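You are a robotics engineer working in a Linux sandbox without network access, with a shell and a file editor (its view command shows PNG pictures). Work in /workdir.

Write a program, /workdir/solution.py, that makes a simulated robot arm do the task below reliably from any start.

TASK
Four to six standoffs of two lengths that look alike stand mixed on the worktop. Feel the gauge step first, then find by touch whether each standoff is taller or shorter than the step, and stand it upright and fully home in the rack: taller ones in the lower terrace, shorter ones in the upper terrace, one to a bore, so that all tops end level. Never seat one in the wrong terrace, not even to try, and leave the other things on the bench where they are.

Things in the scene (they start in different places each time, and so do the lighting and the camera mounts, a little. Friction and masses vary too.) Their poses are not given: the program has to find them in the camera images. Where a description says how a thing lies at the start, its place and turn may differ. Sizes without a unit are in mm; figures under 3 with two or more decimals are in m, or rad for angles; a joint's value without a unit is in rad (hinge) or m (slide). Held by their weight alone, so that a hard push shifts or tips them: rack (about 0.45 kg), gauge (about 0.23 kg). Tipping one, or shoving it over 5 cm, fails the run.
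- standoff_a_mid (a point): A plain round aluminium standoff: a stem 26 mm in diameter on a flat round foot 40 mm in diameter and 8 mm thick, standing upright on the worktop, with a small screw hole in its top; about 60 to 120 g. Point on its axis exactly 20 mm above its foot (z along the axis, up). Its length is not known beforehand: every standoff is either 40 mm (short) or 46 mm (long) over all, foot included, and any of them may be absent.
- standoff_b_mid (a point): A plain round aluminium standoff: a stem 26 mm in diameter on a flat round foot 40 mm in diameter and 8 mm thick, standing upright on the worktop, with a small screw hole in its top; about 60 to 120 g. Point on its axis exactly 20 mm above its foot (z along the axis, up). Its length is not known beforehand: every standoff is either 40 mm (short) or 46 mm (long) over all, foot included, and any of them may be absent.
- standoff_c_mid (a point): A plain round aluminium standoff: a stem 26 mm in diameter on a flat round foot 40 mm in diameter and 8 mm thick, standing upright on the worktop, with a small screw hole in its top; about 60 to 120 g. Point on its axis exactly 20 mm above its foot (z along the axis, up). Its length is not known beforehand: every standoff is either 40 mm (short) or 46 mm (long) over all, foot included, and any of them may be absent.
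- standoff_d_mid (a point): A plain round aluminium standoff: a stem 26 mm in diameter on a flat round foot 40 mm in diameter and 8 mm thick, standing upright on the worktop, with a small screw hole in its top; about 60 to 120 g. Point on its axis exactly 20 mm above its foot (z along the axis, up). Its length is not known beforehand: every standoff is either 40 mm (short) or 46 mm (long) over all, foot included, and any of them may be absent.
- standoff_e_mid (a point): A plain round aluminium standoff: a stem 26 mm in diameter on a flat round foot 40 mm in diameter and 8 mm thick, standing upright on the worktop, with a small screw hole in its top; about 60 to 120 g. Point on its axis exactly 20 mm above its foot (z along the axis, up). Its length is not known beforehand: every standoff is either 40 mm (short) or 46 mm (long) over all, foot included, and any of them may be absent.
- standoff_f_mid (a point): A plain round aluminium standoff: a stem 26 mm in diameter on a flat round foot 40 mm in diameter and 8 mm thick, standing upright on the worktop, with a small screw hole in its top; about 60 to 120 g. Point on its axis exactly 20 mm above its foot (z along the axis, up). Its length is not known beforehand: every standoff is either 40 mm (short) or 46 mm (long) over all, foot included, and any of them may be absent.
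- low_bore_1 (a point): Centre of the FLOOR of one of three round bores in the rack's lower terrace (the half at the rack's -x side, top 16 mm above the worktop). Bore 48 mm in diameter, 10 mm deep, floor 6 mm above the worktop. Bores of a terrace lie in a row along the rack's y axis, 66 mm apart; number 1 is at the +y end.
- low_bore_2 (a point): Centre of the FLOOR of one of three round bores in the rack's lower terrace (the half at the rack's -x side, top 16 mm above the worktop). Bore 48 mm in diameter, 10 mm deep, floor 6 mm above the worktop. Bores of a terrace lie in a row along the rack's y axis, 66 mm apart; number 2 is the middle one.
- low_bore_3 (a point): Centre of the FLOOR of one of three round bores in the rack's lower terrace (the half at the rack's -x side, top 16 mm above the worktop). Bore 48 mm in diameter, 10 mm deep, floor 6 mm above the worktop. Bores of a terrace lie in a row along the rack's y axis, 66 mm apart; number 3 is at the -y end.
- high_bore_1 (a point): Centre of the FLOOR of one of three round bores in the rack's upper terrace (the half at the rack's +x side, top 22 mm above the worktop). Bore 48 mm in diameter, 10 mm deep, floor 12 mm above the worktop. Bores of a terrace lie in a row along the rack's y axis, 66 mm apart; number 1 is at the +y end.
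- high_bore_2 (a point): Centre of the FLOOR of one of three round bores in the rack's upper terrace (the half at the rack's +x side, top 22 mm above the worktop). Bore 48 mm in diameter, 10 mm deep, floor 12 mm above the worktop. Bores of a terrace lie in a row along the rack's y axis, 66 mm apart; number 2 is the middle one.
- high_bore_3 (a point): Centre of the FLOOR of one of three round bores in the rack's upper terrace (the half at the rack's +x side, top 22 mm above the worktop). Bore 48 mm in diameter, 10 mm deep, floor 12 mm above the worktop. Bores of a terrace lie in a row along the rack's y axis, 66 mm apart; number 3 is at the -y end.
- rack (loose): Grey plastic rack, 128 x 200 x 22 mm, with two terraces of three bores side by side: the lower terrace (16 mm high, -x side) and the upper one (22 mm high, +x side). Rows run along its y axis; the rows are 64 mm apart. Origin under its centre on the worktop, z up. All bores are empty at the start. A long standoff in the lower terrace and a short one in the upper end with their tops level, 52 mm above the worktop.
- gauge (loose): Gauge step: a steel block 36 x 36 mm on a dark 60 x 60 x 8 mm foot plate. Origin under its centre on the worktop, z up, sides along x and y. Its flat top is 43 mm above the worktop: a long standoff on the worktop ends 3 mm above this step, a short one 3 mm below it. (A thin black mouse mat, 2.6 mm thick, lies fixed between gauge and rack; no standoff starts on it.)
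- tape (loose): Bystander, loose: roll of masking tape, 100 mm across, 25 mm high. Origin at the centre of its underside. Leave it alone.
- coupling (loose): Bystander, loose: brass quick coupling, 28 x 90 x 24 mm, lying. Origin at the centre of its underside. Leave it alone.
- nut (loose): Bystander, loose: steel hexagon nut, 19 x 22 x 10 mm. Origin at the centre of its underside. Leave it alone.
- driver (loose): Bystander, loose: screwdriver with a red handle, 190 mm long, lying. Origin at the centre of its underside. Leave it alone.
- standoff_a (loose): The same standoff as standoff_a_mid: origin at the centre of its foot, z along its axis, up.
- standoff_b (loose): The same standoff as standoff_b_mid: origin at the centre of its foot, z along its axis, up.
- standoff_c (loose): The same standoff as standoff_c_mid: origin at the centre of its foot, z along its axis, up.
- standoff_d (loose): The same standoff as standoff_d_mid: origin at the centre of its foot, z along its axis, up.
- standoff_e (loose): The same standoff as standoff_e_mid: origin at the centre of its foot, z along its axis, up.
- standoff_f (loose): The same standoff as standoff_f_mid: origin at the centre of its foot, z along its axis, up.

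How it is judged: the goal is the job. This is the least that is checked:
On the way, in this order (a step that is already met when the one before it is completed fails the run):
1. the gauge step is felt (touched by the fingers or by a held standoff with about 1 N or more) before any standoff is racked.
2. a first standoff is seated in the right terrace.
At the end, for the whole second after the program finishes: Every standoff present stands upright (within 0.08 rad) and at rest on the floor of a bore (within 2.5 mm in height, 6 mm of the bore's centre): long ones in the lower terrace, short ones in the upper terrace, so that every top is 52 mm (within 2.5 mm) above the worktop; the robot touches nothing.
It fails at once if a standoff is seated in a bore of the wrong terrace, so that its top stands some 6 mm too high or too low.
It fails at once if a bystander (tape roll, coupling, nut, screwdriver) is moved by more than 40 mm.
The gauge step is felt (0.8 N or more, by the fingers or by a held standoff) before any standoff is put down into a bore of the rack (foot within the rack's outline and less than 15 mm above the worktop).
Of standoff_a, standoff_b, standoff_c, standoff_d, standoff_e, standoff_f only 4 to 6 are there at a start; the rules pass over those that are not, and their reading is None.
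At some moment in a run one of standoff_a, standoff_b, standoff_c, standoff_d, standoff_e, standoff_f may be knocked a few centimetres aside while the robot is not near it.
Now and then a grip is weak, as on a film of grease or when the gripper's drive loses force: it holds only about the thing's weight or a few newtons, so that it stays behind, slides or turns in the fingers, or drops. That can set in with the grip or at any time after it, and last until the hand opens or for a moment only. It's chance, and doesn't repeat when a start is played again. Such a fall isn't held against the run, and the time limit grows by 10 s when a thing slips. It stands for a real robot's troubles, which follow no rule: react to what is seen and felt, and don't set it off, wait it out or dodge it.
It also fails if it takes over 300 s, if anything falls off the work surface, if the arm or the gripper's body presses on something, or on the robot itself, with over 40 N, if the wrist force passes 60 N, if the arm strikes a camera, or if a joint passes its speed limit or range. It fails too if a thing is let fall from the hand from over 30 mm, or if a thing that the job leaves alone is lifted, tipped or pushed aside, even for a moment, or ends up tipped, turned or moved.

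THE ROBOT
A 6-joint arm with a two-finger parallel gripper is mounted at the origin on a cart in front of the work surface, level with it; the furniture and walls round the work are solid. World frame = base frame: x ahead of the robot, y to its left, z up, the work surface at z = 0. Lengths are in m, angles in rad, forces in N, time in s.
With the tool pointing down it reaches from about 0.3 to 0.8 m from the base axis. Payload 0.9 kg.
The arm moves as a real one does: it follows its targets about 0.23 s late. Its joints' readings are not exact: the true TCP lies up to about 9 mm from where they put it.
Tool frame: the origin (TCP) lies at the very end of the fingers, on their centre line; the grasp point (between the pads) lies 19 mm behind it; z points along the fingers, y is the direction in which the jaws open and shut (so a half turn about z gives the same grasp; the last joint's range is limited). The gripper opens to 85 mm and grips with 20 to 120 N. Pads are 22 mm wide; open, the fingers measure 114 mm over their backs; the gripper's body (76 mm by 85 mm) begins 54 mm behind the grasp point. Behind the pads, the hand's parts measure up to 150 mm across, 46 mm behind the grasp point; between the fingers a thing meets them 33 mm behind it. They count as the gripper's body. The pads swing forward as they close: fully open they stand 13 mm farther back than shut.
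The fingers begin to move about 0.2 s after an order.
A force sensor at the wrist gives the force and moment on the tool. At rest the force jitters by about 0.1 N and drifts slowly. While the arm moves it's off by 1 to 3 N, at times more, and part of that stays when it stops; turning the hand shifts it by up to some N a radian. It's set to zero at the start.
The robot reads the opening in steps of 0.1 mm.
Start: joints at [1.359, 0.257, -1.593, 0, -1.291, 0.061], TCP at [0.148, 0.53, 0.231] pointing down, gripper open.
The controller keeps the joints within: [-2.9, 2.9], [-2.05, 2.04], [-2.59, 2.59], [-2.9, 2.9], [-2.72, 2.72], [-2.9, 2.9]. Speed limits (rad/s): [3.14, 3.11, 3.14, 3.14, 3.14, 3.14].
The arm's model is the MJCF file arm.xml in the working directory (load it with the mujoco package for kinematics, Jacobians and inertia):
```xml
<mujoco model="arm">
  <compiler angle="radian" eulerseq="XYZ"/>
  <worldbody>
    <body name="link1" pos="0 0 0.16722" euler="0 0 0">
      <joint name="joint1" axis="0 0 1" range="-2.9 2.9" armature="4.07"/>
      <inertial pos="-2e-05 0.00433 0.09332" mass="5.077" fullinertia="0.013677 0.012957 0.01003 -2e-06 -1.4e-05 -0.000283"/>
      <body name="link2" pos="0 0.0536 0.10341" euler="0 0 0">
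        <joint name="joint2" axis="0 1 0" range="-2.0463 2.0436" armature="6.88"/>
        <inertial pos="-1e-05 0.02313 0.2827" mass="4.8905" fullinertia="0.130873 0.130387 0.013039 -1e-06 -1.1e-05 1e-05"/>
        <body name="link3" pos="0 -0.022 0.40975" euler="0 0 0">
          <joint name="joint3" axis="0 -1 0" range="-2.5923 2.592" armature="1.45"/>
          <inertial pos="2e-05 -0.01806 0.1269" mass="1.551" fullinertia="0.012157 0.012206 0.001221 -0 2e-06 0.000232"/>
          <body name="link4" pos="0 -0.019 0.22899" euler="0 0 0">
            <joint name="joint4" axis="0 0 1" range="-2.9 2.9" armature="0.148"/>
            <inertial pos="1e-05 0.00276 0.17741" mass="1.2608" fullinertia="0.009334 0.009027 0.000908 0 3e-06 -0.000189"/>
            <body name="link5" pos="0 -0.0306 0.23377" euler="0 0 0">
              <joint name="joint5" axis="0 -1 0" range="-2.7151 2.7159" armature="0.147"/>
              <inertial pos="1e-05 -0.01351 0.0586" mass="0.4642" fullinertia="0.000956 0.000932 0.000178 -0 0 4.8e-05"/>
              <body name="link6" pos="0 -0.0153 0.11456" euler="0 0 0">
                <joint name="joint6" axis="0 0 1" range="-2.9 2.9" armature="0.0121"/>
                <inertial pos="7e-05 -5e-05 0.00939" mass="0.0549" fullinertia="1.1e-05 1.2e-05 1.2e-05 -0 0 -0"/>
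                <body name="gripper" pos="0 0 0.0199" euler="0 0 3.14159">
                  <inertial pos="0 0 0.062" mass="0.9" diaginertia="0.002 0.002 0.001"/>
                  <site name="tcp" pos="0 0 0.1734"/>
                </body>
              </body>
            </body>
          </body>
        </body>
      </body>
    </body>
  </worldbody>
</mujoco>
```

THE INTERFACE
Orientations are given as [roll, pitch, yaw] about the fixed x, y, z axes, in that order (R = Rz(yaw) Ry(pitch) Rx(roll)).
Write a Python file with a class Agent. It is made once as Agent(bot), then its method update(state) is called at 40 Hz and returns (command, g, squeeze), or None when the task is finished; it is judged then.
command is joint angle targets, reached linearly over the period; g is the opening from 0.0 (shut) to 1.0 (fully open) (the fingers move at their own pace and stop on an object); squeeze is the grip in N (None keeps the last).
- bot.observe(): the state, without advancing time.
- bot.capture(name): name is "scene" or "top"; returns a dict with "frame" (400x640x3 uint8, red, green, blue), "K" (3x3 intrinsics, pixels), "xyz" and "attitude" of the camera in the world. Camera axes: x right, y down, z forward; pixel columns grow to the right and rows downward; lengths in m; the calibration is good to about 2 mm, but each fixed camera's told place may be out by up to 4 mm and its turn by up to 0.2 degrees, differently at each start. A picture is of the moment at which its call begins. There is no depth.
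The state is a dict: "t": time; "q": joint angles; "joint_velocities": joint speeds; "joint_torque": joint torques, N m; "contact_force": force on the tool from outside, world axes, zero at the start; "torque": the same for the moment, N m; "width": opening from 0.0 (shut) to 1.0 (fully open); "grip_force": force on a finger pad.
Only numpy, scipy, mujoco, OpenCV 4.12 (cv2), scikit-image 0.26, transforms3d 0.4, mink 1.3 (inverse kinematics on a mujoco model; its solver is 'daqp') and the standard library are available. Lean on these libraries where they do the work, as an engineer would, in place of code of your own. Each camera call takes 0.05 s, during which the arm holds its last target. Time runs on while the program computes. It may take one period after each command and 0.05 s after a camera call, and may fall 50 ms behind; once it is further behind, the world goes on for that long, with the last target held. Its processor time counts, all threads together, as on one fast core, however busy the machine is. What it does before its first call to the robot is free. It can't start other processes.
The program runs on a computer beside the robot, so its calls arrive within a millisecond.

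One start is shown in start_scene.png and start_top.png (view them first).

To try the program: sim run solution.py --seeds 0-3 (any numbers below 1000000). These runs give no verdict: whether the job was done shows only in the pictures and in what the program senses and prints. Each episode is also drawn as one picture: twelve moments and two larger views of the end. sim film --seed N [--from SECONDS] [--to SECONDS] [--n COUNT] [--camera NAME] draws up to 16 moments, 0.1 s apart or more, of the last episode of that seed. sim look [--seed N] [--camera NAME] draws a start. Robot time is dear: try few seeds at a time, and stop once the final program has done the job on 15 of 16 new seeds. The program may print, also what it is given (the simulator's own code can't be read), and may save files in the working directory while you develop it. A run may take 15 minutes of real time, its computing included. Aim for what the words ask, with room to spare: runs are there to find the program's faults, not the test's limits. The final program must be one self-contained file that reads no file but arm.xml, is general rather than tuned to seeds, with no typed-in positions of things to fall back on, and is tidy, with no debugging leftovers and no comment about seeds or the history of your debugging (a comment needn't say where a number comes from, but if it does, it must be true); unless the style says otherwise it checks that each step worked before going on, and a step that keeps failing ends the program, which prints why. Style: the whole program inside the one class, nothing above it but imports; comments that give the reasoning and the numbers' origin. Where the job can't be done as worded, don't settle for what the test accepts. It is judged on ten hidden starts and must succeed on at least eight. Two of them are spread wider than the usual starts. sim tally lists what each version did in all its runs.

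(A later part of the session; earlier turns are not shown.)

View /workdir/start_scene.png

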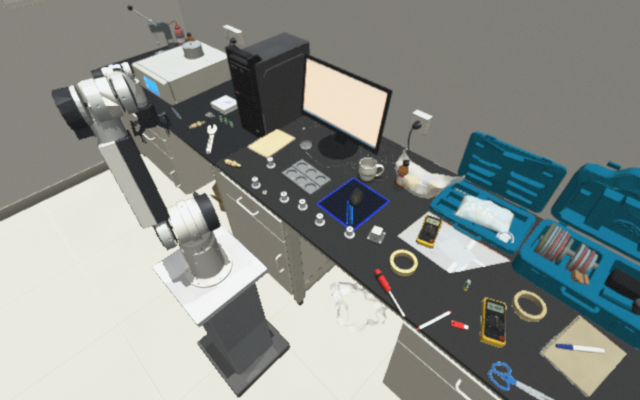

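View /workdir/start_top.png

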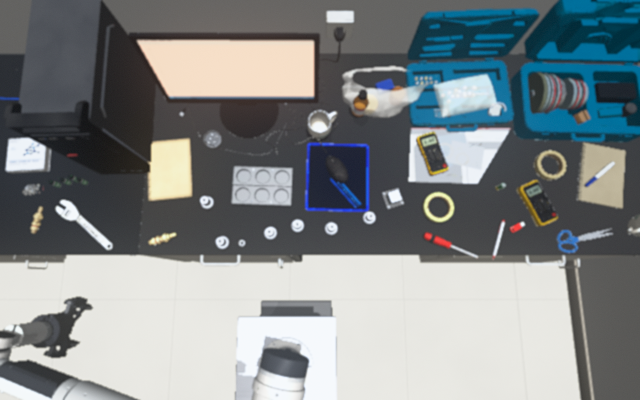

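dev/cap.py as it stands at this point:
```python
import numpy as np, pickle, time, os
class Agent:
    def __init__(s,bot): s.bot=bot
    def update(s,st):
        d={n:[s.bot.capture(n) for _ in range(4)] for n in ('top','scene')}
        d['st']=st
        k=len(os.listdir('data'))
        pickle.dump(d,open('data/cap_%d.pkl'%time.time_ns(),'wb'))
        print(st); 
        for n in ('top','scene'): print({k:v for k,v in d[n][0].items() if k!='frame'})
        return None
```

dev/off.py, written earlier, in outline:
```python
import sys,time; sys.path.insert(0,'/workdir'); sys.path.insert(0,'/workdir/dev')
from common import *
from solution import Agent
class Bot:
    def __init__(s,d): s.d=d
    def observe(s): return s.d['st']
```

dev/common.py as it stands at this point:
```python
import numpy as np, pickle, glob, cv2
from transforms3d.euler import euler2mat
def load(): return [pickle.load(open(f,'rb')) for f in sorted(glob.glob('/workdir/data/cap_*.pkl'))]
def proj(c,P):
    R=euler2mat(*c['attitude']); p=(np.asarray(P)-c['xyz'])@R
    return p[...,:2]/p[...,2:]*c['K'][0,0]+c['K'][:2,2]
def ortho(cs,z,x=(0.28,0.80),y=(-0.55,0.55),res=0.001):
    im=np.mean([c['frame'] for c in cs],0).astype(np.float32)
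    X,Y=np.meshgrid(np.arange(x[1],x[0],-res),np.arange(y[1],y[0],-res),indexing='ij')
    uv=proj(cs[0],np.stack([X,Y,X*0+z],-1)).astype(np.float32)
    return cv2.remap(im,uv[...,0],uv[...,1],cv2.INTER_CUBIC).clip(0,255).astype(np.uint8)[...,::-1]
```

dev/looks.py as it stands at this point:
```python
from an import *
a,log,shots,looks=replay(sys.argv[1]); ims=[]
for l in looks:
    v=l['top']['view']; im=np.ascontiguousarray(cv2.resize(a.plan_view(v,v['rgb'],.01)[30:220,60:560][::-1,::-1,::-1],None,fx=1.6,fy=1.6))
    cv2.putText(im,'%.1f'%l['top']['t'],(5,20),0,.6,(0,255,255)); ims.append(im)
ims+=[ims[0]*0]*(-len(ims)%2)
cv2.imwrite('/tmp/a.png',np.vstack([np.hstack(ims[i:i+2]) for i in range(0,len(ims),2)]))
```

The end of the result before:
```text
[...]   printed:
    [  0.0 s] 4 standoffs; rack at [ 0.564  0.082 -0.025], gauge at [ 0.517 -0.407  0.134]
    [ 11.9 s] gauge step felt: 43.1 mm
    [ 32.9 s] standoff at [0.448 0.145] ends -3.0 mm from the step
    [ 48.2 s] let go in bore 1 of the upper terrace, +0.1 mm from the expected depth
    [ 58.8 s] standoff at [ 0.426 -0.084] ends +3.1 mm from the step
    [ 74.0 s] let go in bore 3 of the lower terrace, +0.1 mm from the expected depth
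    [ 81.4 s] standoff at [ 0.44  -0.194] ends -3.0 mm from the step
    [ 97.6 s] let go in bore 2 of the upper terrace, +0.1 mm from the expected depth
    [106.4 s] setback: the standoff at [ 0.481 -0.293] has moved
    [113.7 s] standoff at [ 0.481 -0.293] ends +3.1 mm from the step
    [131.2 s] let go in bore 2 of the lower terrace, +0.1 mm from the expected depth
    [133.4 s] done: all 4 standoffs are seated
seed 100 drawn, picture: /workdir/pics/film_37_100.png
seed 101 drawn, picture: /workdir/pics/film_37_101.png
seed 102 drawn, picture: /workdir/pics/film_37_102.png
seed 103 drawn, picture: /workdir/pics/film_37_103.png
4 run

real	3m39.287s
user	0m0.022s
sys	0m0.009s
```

```bash
cd /workdir; cat > dev/ends.py <<'E'
import cv2,sys,glob,numpy as np
ims=[]
for s in sys.argv[1:]:
    f=sorted(glob.glob('/workdir/pics/film_*_%s.png'%s),key=lambda n:int(n.split('_')[1]))[-1]; im=cv2.imread(f)
    a=np.hstack([im[830:975,110:500],im[815:960,800:1010]]); a=cv2.resize(a,None,fx=1.6,fy=1.6,interpolation=cv2.INTER_CUBIC)
    a=(255*(a/255.)**.7).astype(np.uint8); cv2.putText(a,s,(4,18),0,.6,(0,255,255),2); ims.append(a)
cv2.imwrite('/tmp/e.png',np.vstack([np.hstack(ims[i:i+2]) for i in range(0,len(ims),2)]))
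E
sim run solution.py --seeds 104-107 | grep -v "ends [+-][23]\.[019] mm\|[+-]0\.[0-4] mm from the exp"; python3 dev/ends.py 100 101 102 103 104 105 106 107
```

View /tmp/e.png

```text
seed 104: ran (208.09 s, 4.74 s of it while the program computed)
  peaks (forces smoothed over 0.04 s; joint_speed as a share of its limit): {'wrist_N': 24.49, 'joint_speed': 0.57}
  printed:
    [  0.0 s] 6 standoffs; rack at [0.608 0.074 0.12 ], gauge at [ 0.549 -0.403 -0.31 ]
    [ 12.1 s] gauge step felt: 43.1 mm
    [102.3 s] setback: the standoff slipped out of the fingers
    [206.6 s] done: all 6 standoffs are seated
seed 105: ran (174.59 s, 4.62 s of it while the program computed)
  peaks (forces smoothed over 0.04 s; joint_speed as a share of its limit): {'wrist_N': 26.53, 'joint_speed': 0.57}
  printed:
    [  0.0 s] 5 standoffs; rack at [ 0.584  0.1   -0.101], gauge at [ 0.538 -0.422  0.054]
    [ 12.6 s] gauge step felt: 43.1 mm
    [ 56.8 s] let go in bore 2 of the upper terrace, +2.6 mm from the expected depth
    [ 64.6 s] the standoff in bore 2 of the upper terrace is home
    [173.0 s] done: all 5 standoffs are seated
seed 106: ran (2.37 s, 0.97 s of it while the program computed)
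  peaks (forces smoothed over 0.04 s; joint_speed as a share of its limit): {'wrist_N': 0.07, 'joint_speed': 0.0}
  printed:
    [  0.0 s] giving up: the rack is not in the picture
seed 107: ran (143.07 s, 3.95 s of it while the program computed)
  peaks (forces smoothed over 0.04 s; joint_speed as a share of its limit): {'wrist_N': 16.74, 'joint_speed': 0.57}
  printed:
    [  0.0 s] 4 standoffs; rack at [ 0.532  0.151 -0.266], gauge at [ 0.476 -0.332 -0.036]
    [ 11.8 s] gauge step felt: 43.1 mm
    [ 86.6 s] setback: the standoff slipped out of the fingers
    [141.5 s] done: all 4 standoffs are seated
seed 104 drawn, picture: /workdir/pics/film_41_104.png
seed 105 drawn, picture: /workdir/pics/film_41_105.png
seed 107 drawn, picture: /workdir/pics/film_41_107.png
4 run
Traceback (most recent call last):
  File "/workdir/dev/ends.py", line 4, in <module>
    f=sorted(glob.glob('/workdir/pics/film_*_%s.png'%s),key=lambda n:int(n.split('_')[1]))[-1]; im=cv2.imread(f)
      ~~~~~~~~~~~~~~~~~~~~~~~~~~~~~~~~~~~~~~~~~~~~~~~~~~~~~~~~~~~~~~~~~~~~~~~~~~~~~~~~~~~~^^^^
IndexError: list index out of range
```

```text
The path /tmp/e.png does not exist. Please provide a valid path.
```

```bash
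cd /workdir; mkdir -p data/old; mv data/cap_*.pkl data/old/; sim run dev/cap.py --seeds 106 | grep -c ran; sim run dev/cap.py --seeds 200-259 | grep -c ran; mv data/old/* data/
cat > dev/sv.py <<'E'
from off import *
from multiprocessing import Pool
class A(Agent):
    def say(s,t): pass
    def fit(s,views,solid,guess,passes=3):
        p,m,sh=super().fit(views,solid,guess,passes)
        if passes==3 and len(p)==3: (s.g if p[1]<-.2 else s.r).append((round(m,2),round(sh[3]/sh[2],2),p[:2]))
        if passes==3 and len(p)==2: s.s.append([*p,m,sh[2]/sh[0],np.median(sh[4:])/sh[2],sh[3]/sh[2]])
        return p,m,sh
D=load()
def one(i):
    a=A(Bot(D[i])); a.g=[];a.r=[];a.s=[]; t=time.process_time(); err=''
    try: a.survey()
    except RuntimeError as e: err=str(e)
    top=a.capture('top'); im=np.ascontiguousarray(a.plan_view(top,top['rgb'],.01)[...,::-1]).astype(np.uint8)
    c=lambda p:tuple(int(k) for k in a.cell(p)[::-1])
    T=[]
    if not err:
        for p in a.loose: cv2.circle(im,c(p),15,(0,255,0),2); T.append(min((r for r in a.s if np.linalg.norm(r[:2]-p)<1e-6),key=lambda r:r[2]))
        cv2.circle(im,c(a.gauge[:2]),24,(0,255,255),2)
        for b in a.bores()[:3]: cv2.circle(im,c(b[:2]),4,(0,0,255),-1)
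    im=np.ascontiguousarray(im[20:230,30:590][::-1,::-1]); cv2.putText(im,str(i),(4,25),0,.9,(255,255,255) if not err else (0,0,255),2)
    return i,err,a.r,a.g,T,cv2.resize(im,None,fx=.62,fy=.62,interpolation=cv2.INTER_AREA),time.process_time()-t,(None if err else [*a.rack,*a.gauge[:2]])
R=Pool(4).map(one,range(len(D)))
for i,err,r,g,T,im,t,_ in R:
    if err: print(i,err,r[:8],g[:3])
T=np.array([x for r in R for x in r[4]]); print('standoffs',T.min(0),T.max(0)); P=np.array([r[7] for r in R if r[7]]); print(P.min(0),P.max(0),'time',max(r[6] for r in R))
print('gauge worst',sorted(min(x[0] for x in r[3]) for r in R if not r[1])[-5:])
ims=[r[5] for r in R[20:]]; ims+=[ims[0]*0]*(-len(ims)%5)
cv2.imwrite('/tmp/a.png',np.vstack([np.hstack(ims[i:i+5]) for i in range(0,len(ims),5)]))
E
OMP_NUM_THREADS=1 python3 dev/sv.py
```

View /tmp/a.png

```text
1
60
20 the rack is not in the picture [(np.float64(0.65), np.float64(0.54), array([0.598, 0.077])), (np.float64(0.7), np.float64(0.74), array([0.6  , 0.078]))] [(np.float64(0.78), np.float64(0.81), array([ 0.653, -0.517])), (np.float64(0.81), np.float64(0.87), array([ 0.651, -0.517])), (np.float64(0.85), np.float64(0.88), array([ 0.69 , -0.486]))]
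25 the rack is not in the picture [(np.float64(0.55), np.float64(0.8), array([0.549, 0.091])), (np.float64(0.6), np.float64(0.84), array([0.55 , 0.091])), (np.float64(0.61), np.float64(2.28), array([ 0.654, -0.131])), (np.float64(0.45), np.float64(3.61), array([ 0.651, -0.108]))] [(np.float64(0.79), np.float64(0.78), array([ 0.657, -0.515])), (np.float64(0.78), np.float64(0.88), array([ 0.654, -0.513])), (np.float64(0.84), np.float64(0.89), array([ 0.693, -0.483]))]
55 the rack is not in the picture [(np.float64(0.28), np.float64(0.87), array([0.611, 0.123])), (np.float64(0.36), np.float64(0.95), array([0.613, 0.124])), (np.float64(0.58), np.float64(1.17), array([0.647, 0.396])), (np.float64(0.56), np.float64(1.15), array([0.647, 0.399]))] [(np.float64(0.78), np.float64(0.73), array([ 0.656, -0.517])), (np.float64(0.8), np.float64(0.82), array([ 0.654, -0.516])), (np.float64(0.83), np.float64(0.89), array([ 0.692, -0.485]))]
79 the gauge is not in the picture [(np.float64(0.34), np.float64(0.29), array([0.576, 0.154])), (np.float64(0.31), np.float64(0.53), array([0.574, 0.157])), (np.float64(0.41), np.float64(0.36), array([0.577, 0.155])), (np.float64(0.51), np.float64(0.63), array([0.571, 0.156])), (np.float64(0.45), np.float64(0.09), array([0.379, 0.584])), (np.float64(0.46), np.float64(0.09), array([0.379, 0.584])), (np.float64(0.45), np.float64(0.09), array([0.378, 0.583])), (np.float64(0.32), np.float64(0.28), array([ 0.764, -0.097]))] [(np.float64(0.38), np.float64(0.35), array([ 0.548, -0.369])), (np.float64(0.11), np.float64(0.24), array([ 0.548, -0.37 ])), (np.float64(0.11), np.float64(0.25), array([ 0.548, -0.37 ]))]
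standoffs [ 0.381 -0.434  0.06   4.608  0.651 -0.239] [ 0.568  0.401  0.19  13.056  1.202  0.447]
[ 0.509  0.047 -0.294  0.445 -0.442] [ 0.623  0.2    0.303  0.595 -0.296] time 4.909480096000003
gauge worst [np.float64(0.15), np.float64(0.16), np.float64(0.17), np.float64(0.18), np.float64(0.2)]
```

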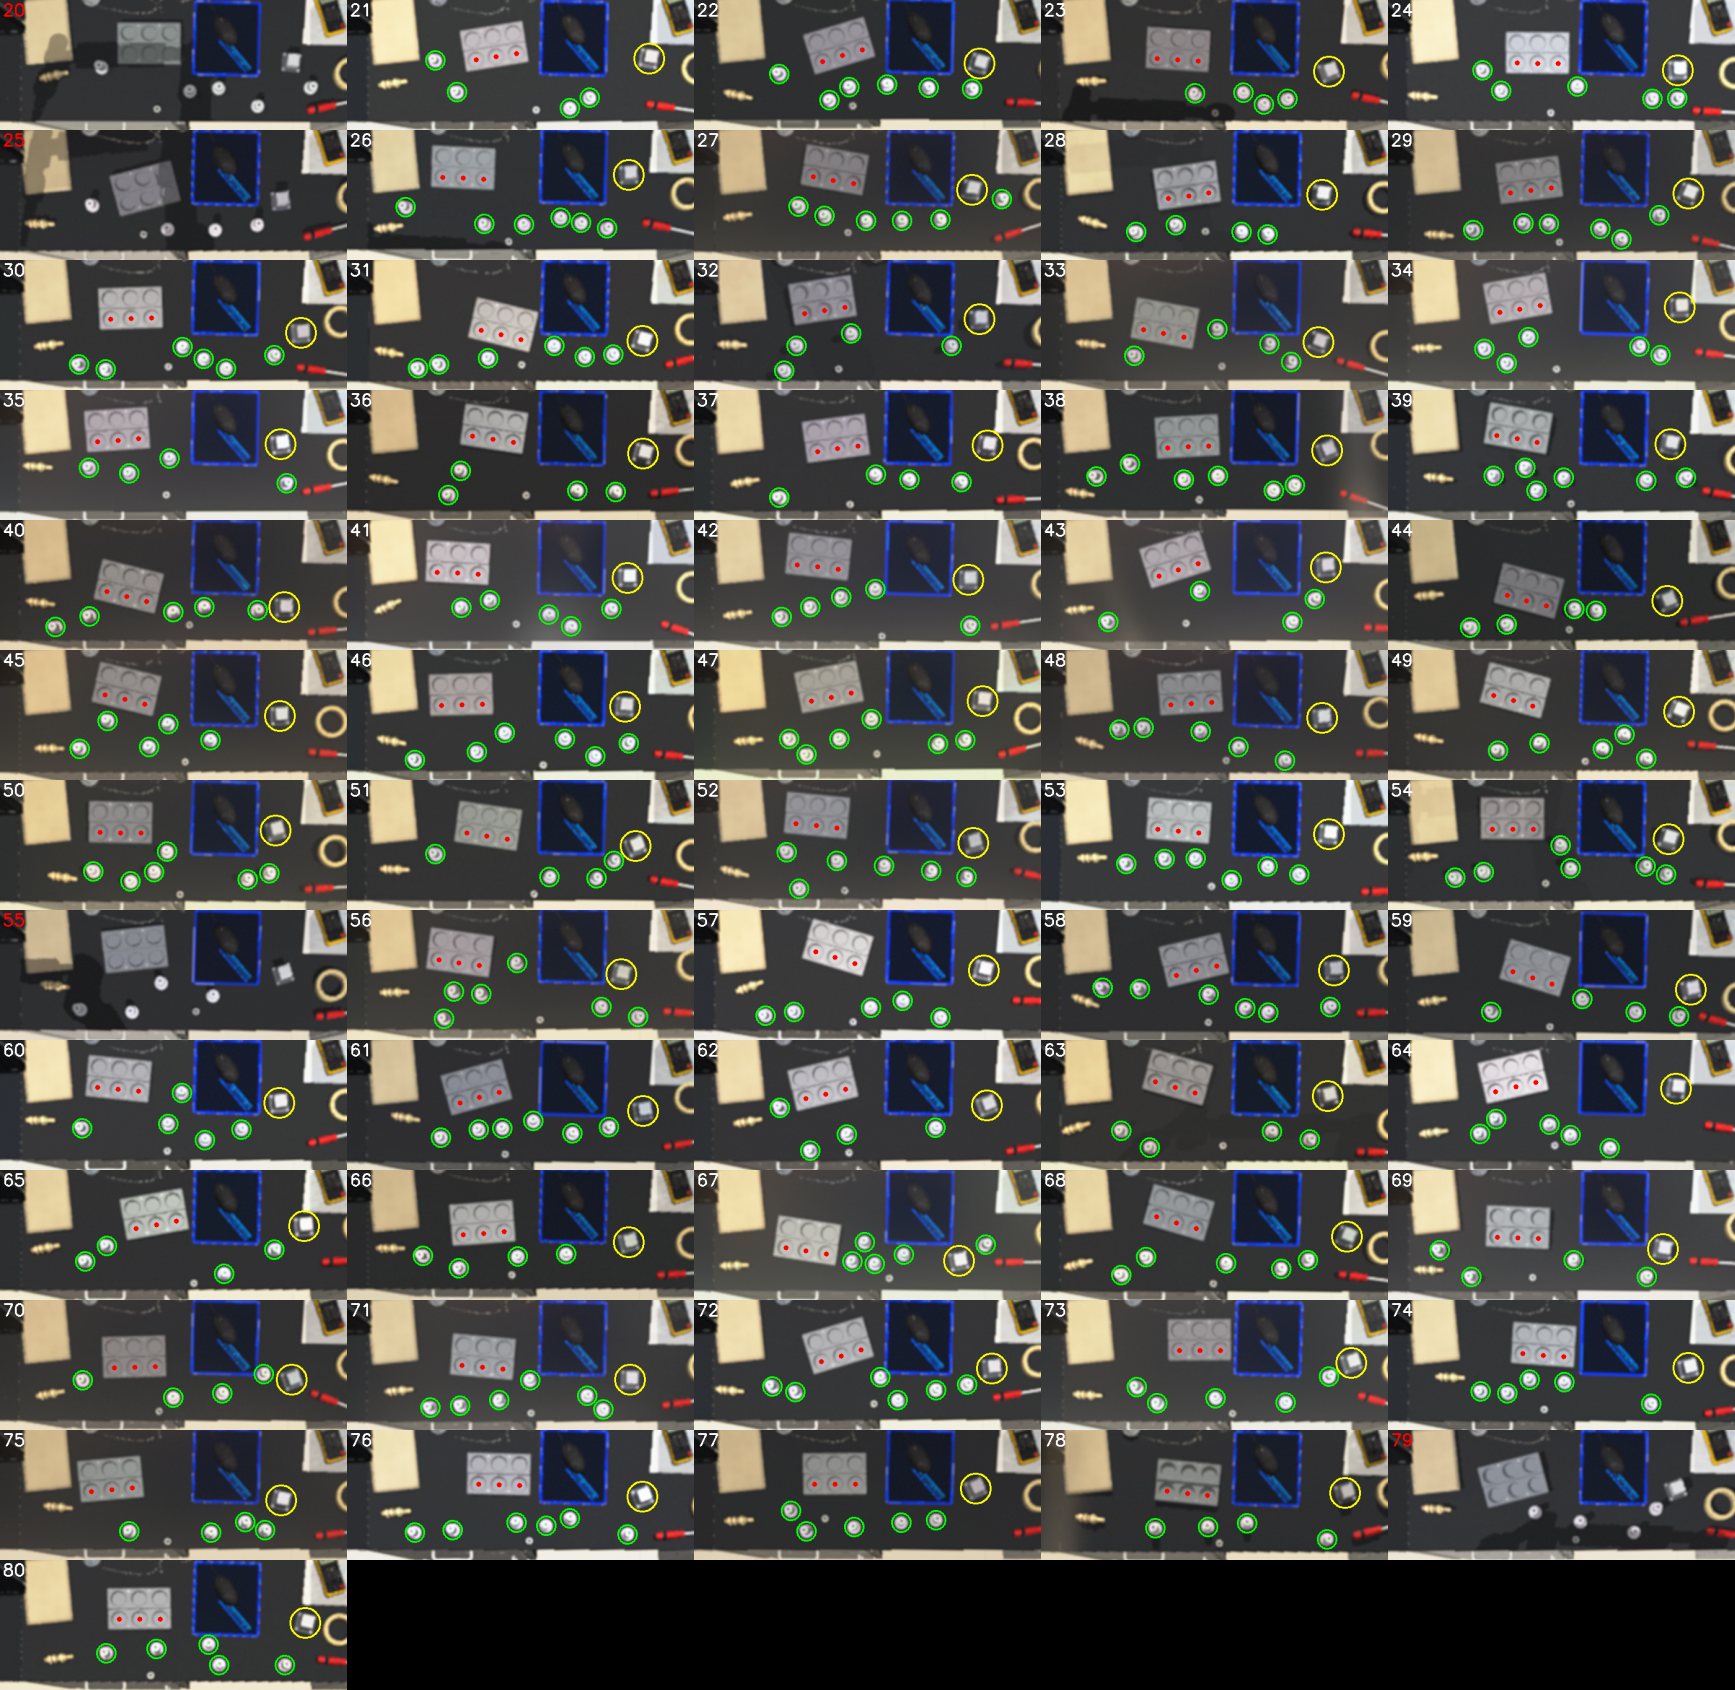

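```bash
cd /workdir; python3 -c "
import sys; sys.path.insert(0,'dev')
from common import *
D=load(); rows=[]
for i in (20,25,55,79,63):
  d=D[i]
  a=d['top'][0]['frame'][155:260,150:440,::-1]; b=d['scene'][0]['frame'][150:255,230:410,::-1]
  rows.append(cv2.resize(np.hstack([a,b]),None,fx=3.6,fy=3.6,interpolation=cv2.INTER_CUBIC))
cv2.imwrite('/tmp/a.png',(255*(np.vstack(rows)/255.)**.8).astype(np.uint8))"
```

View /tmp/a.png

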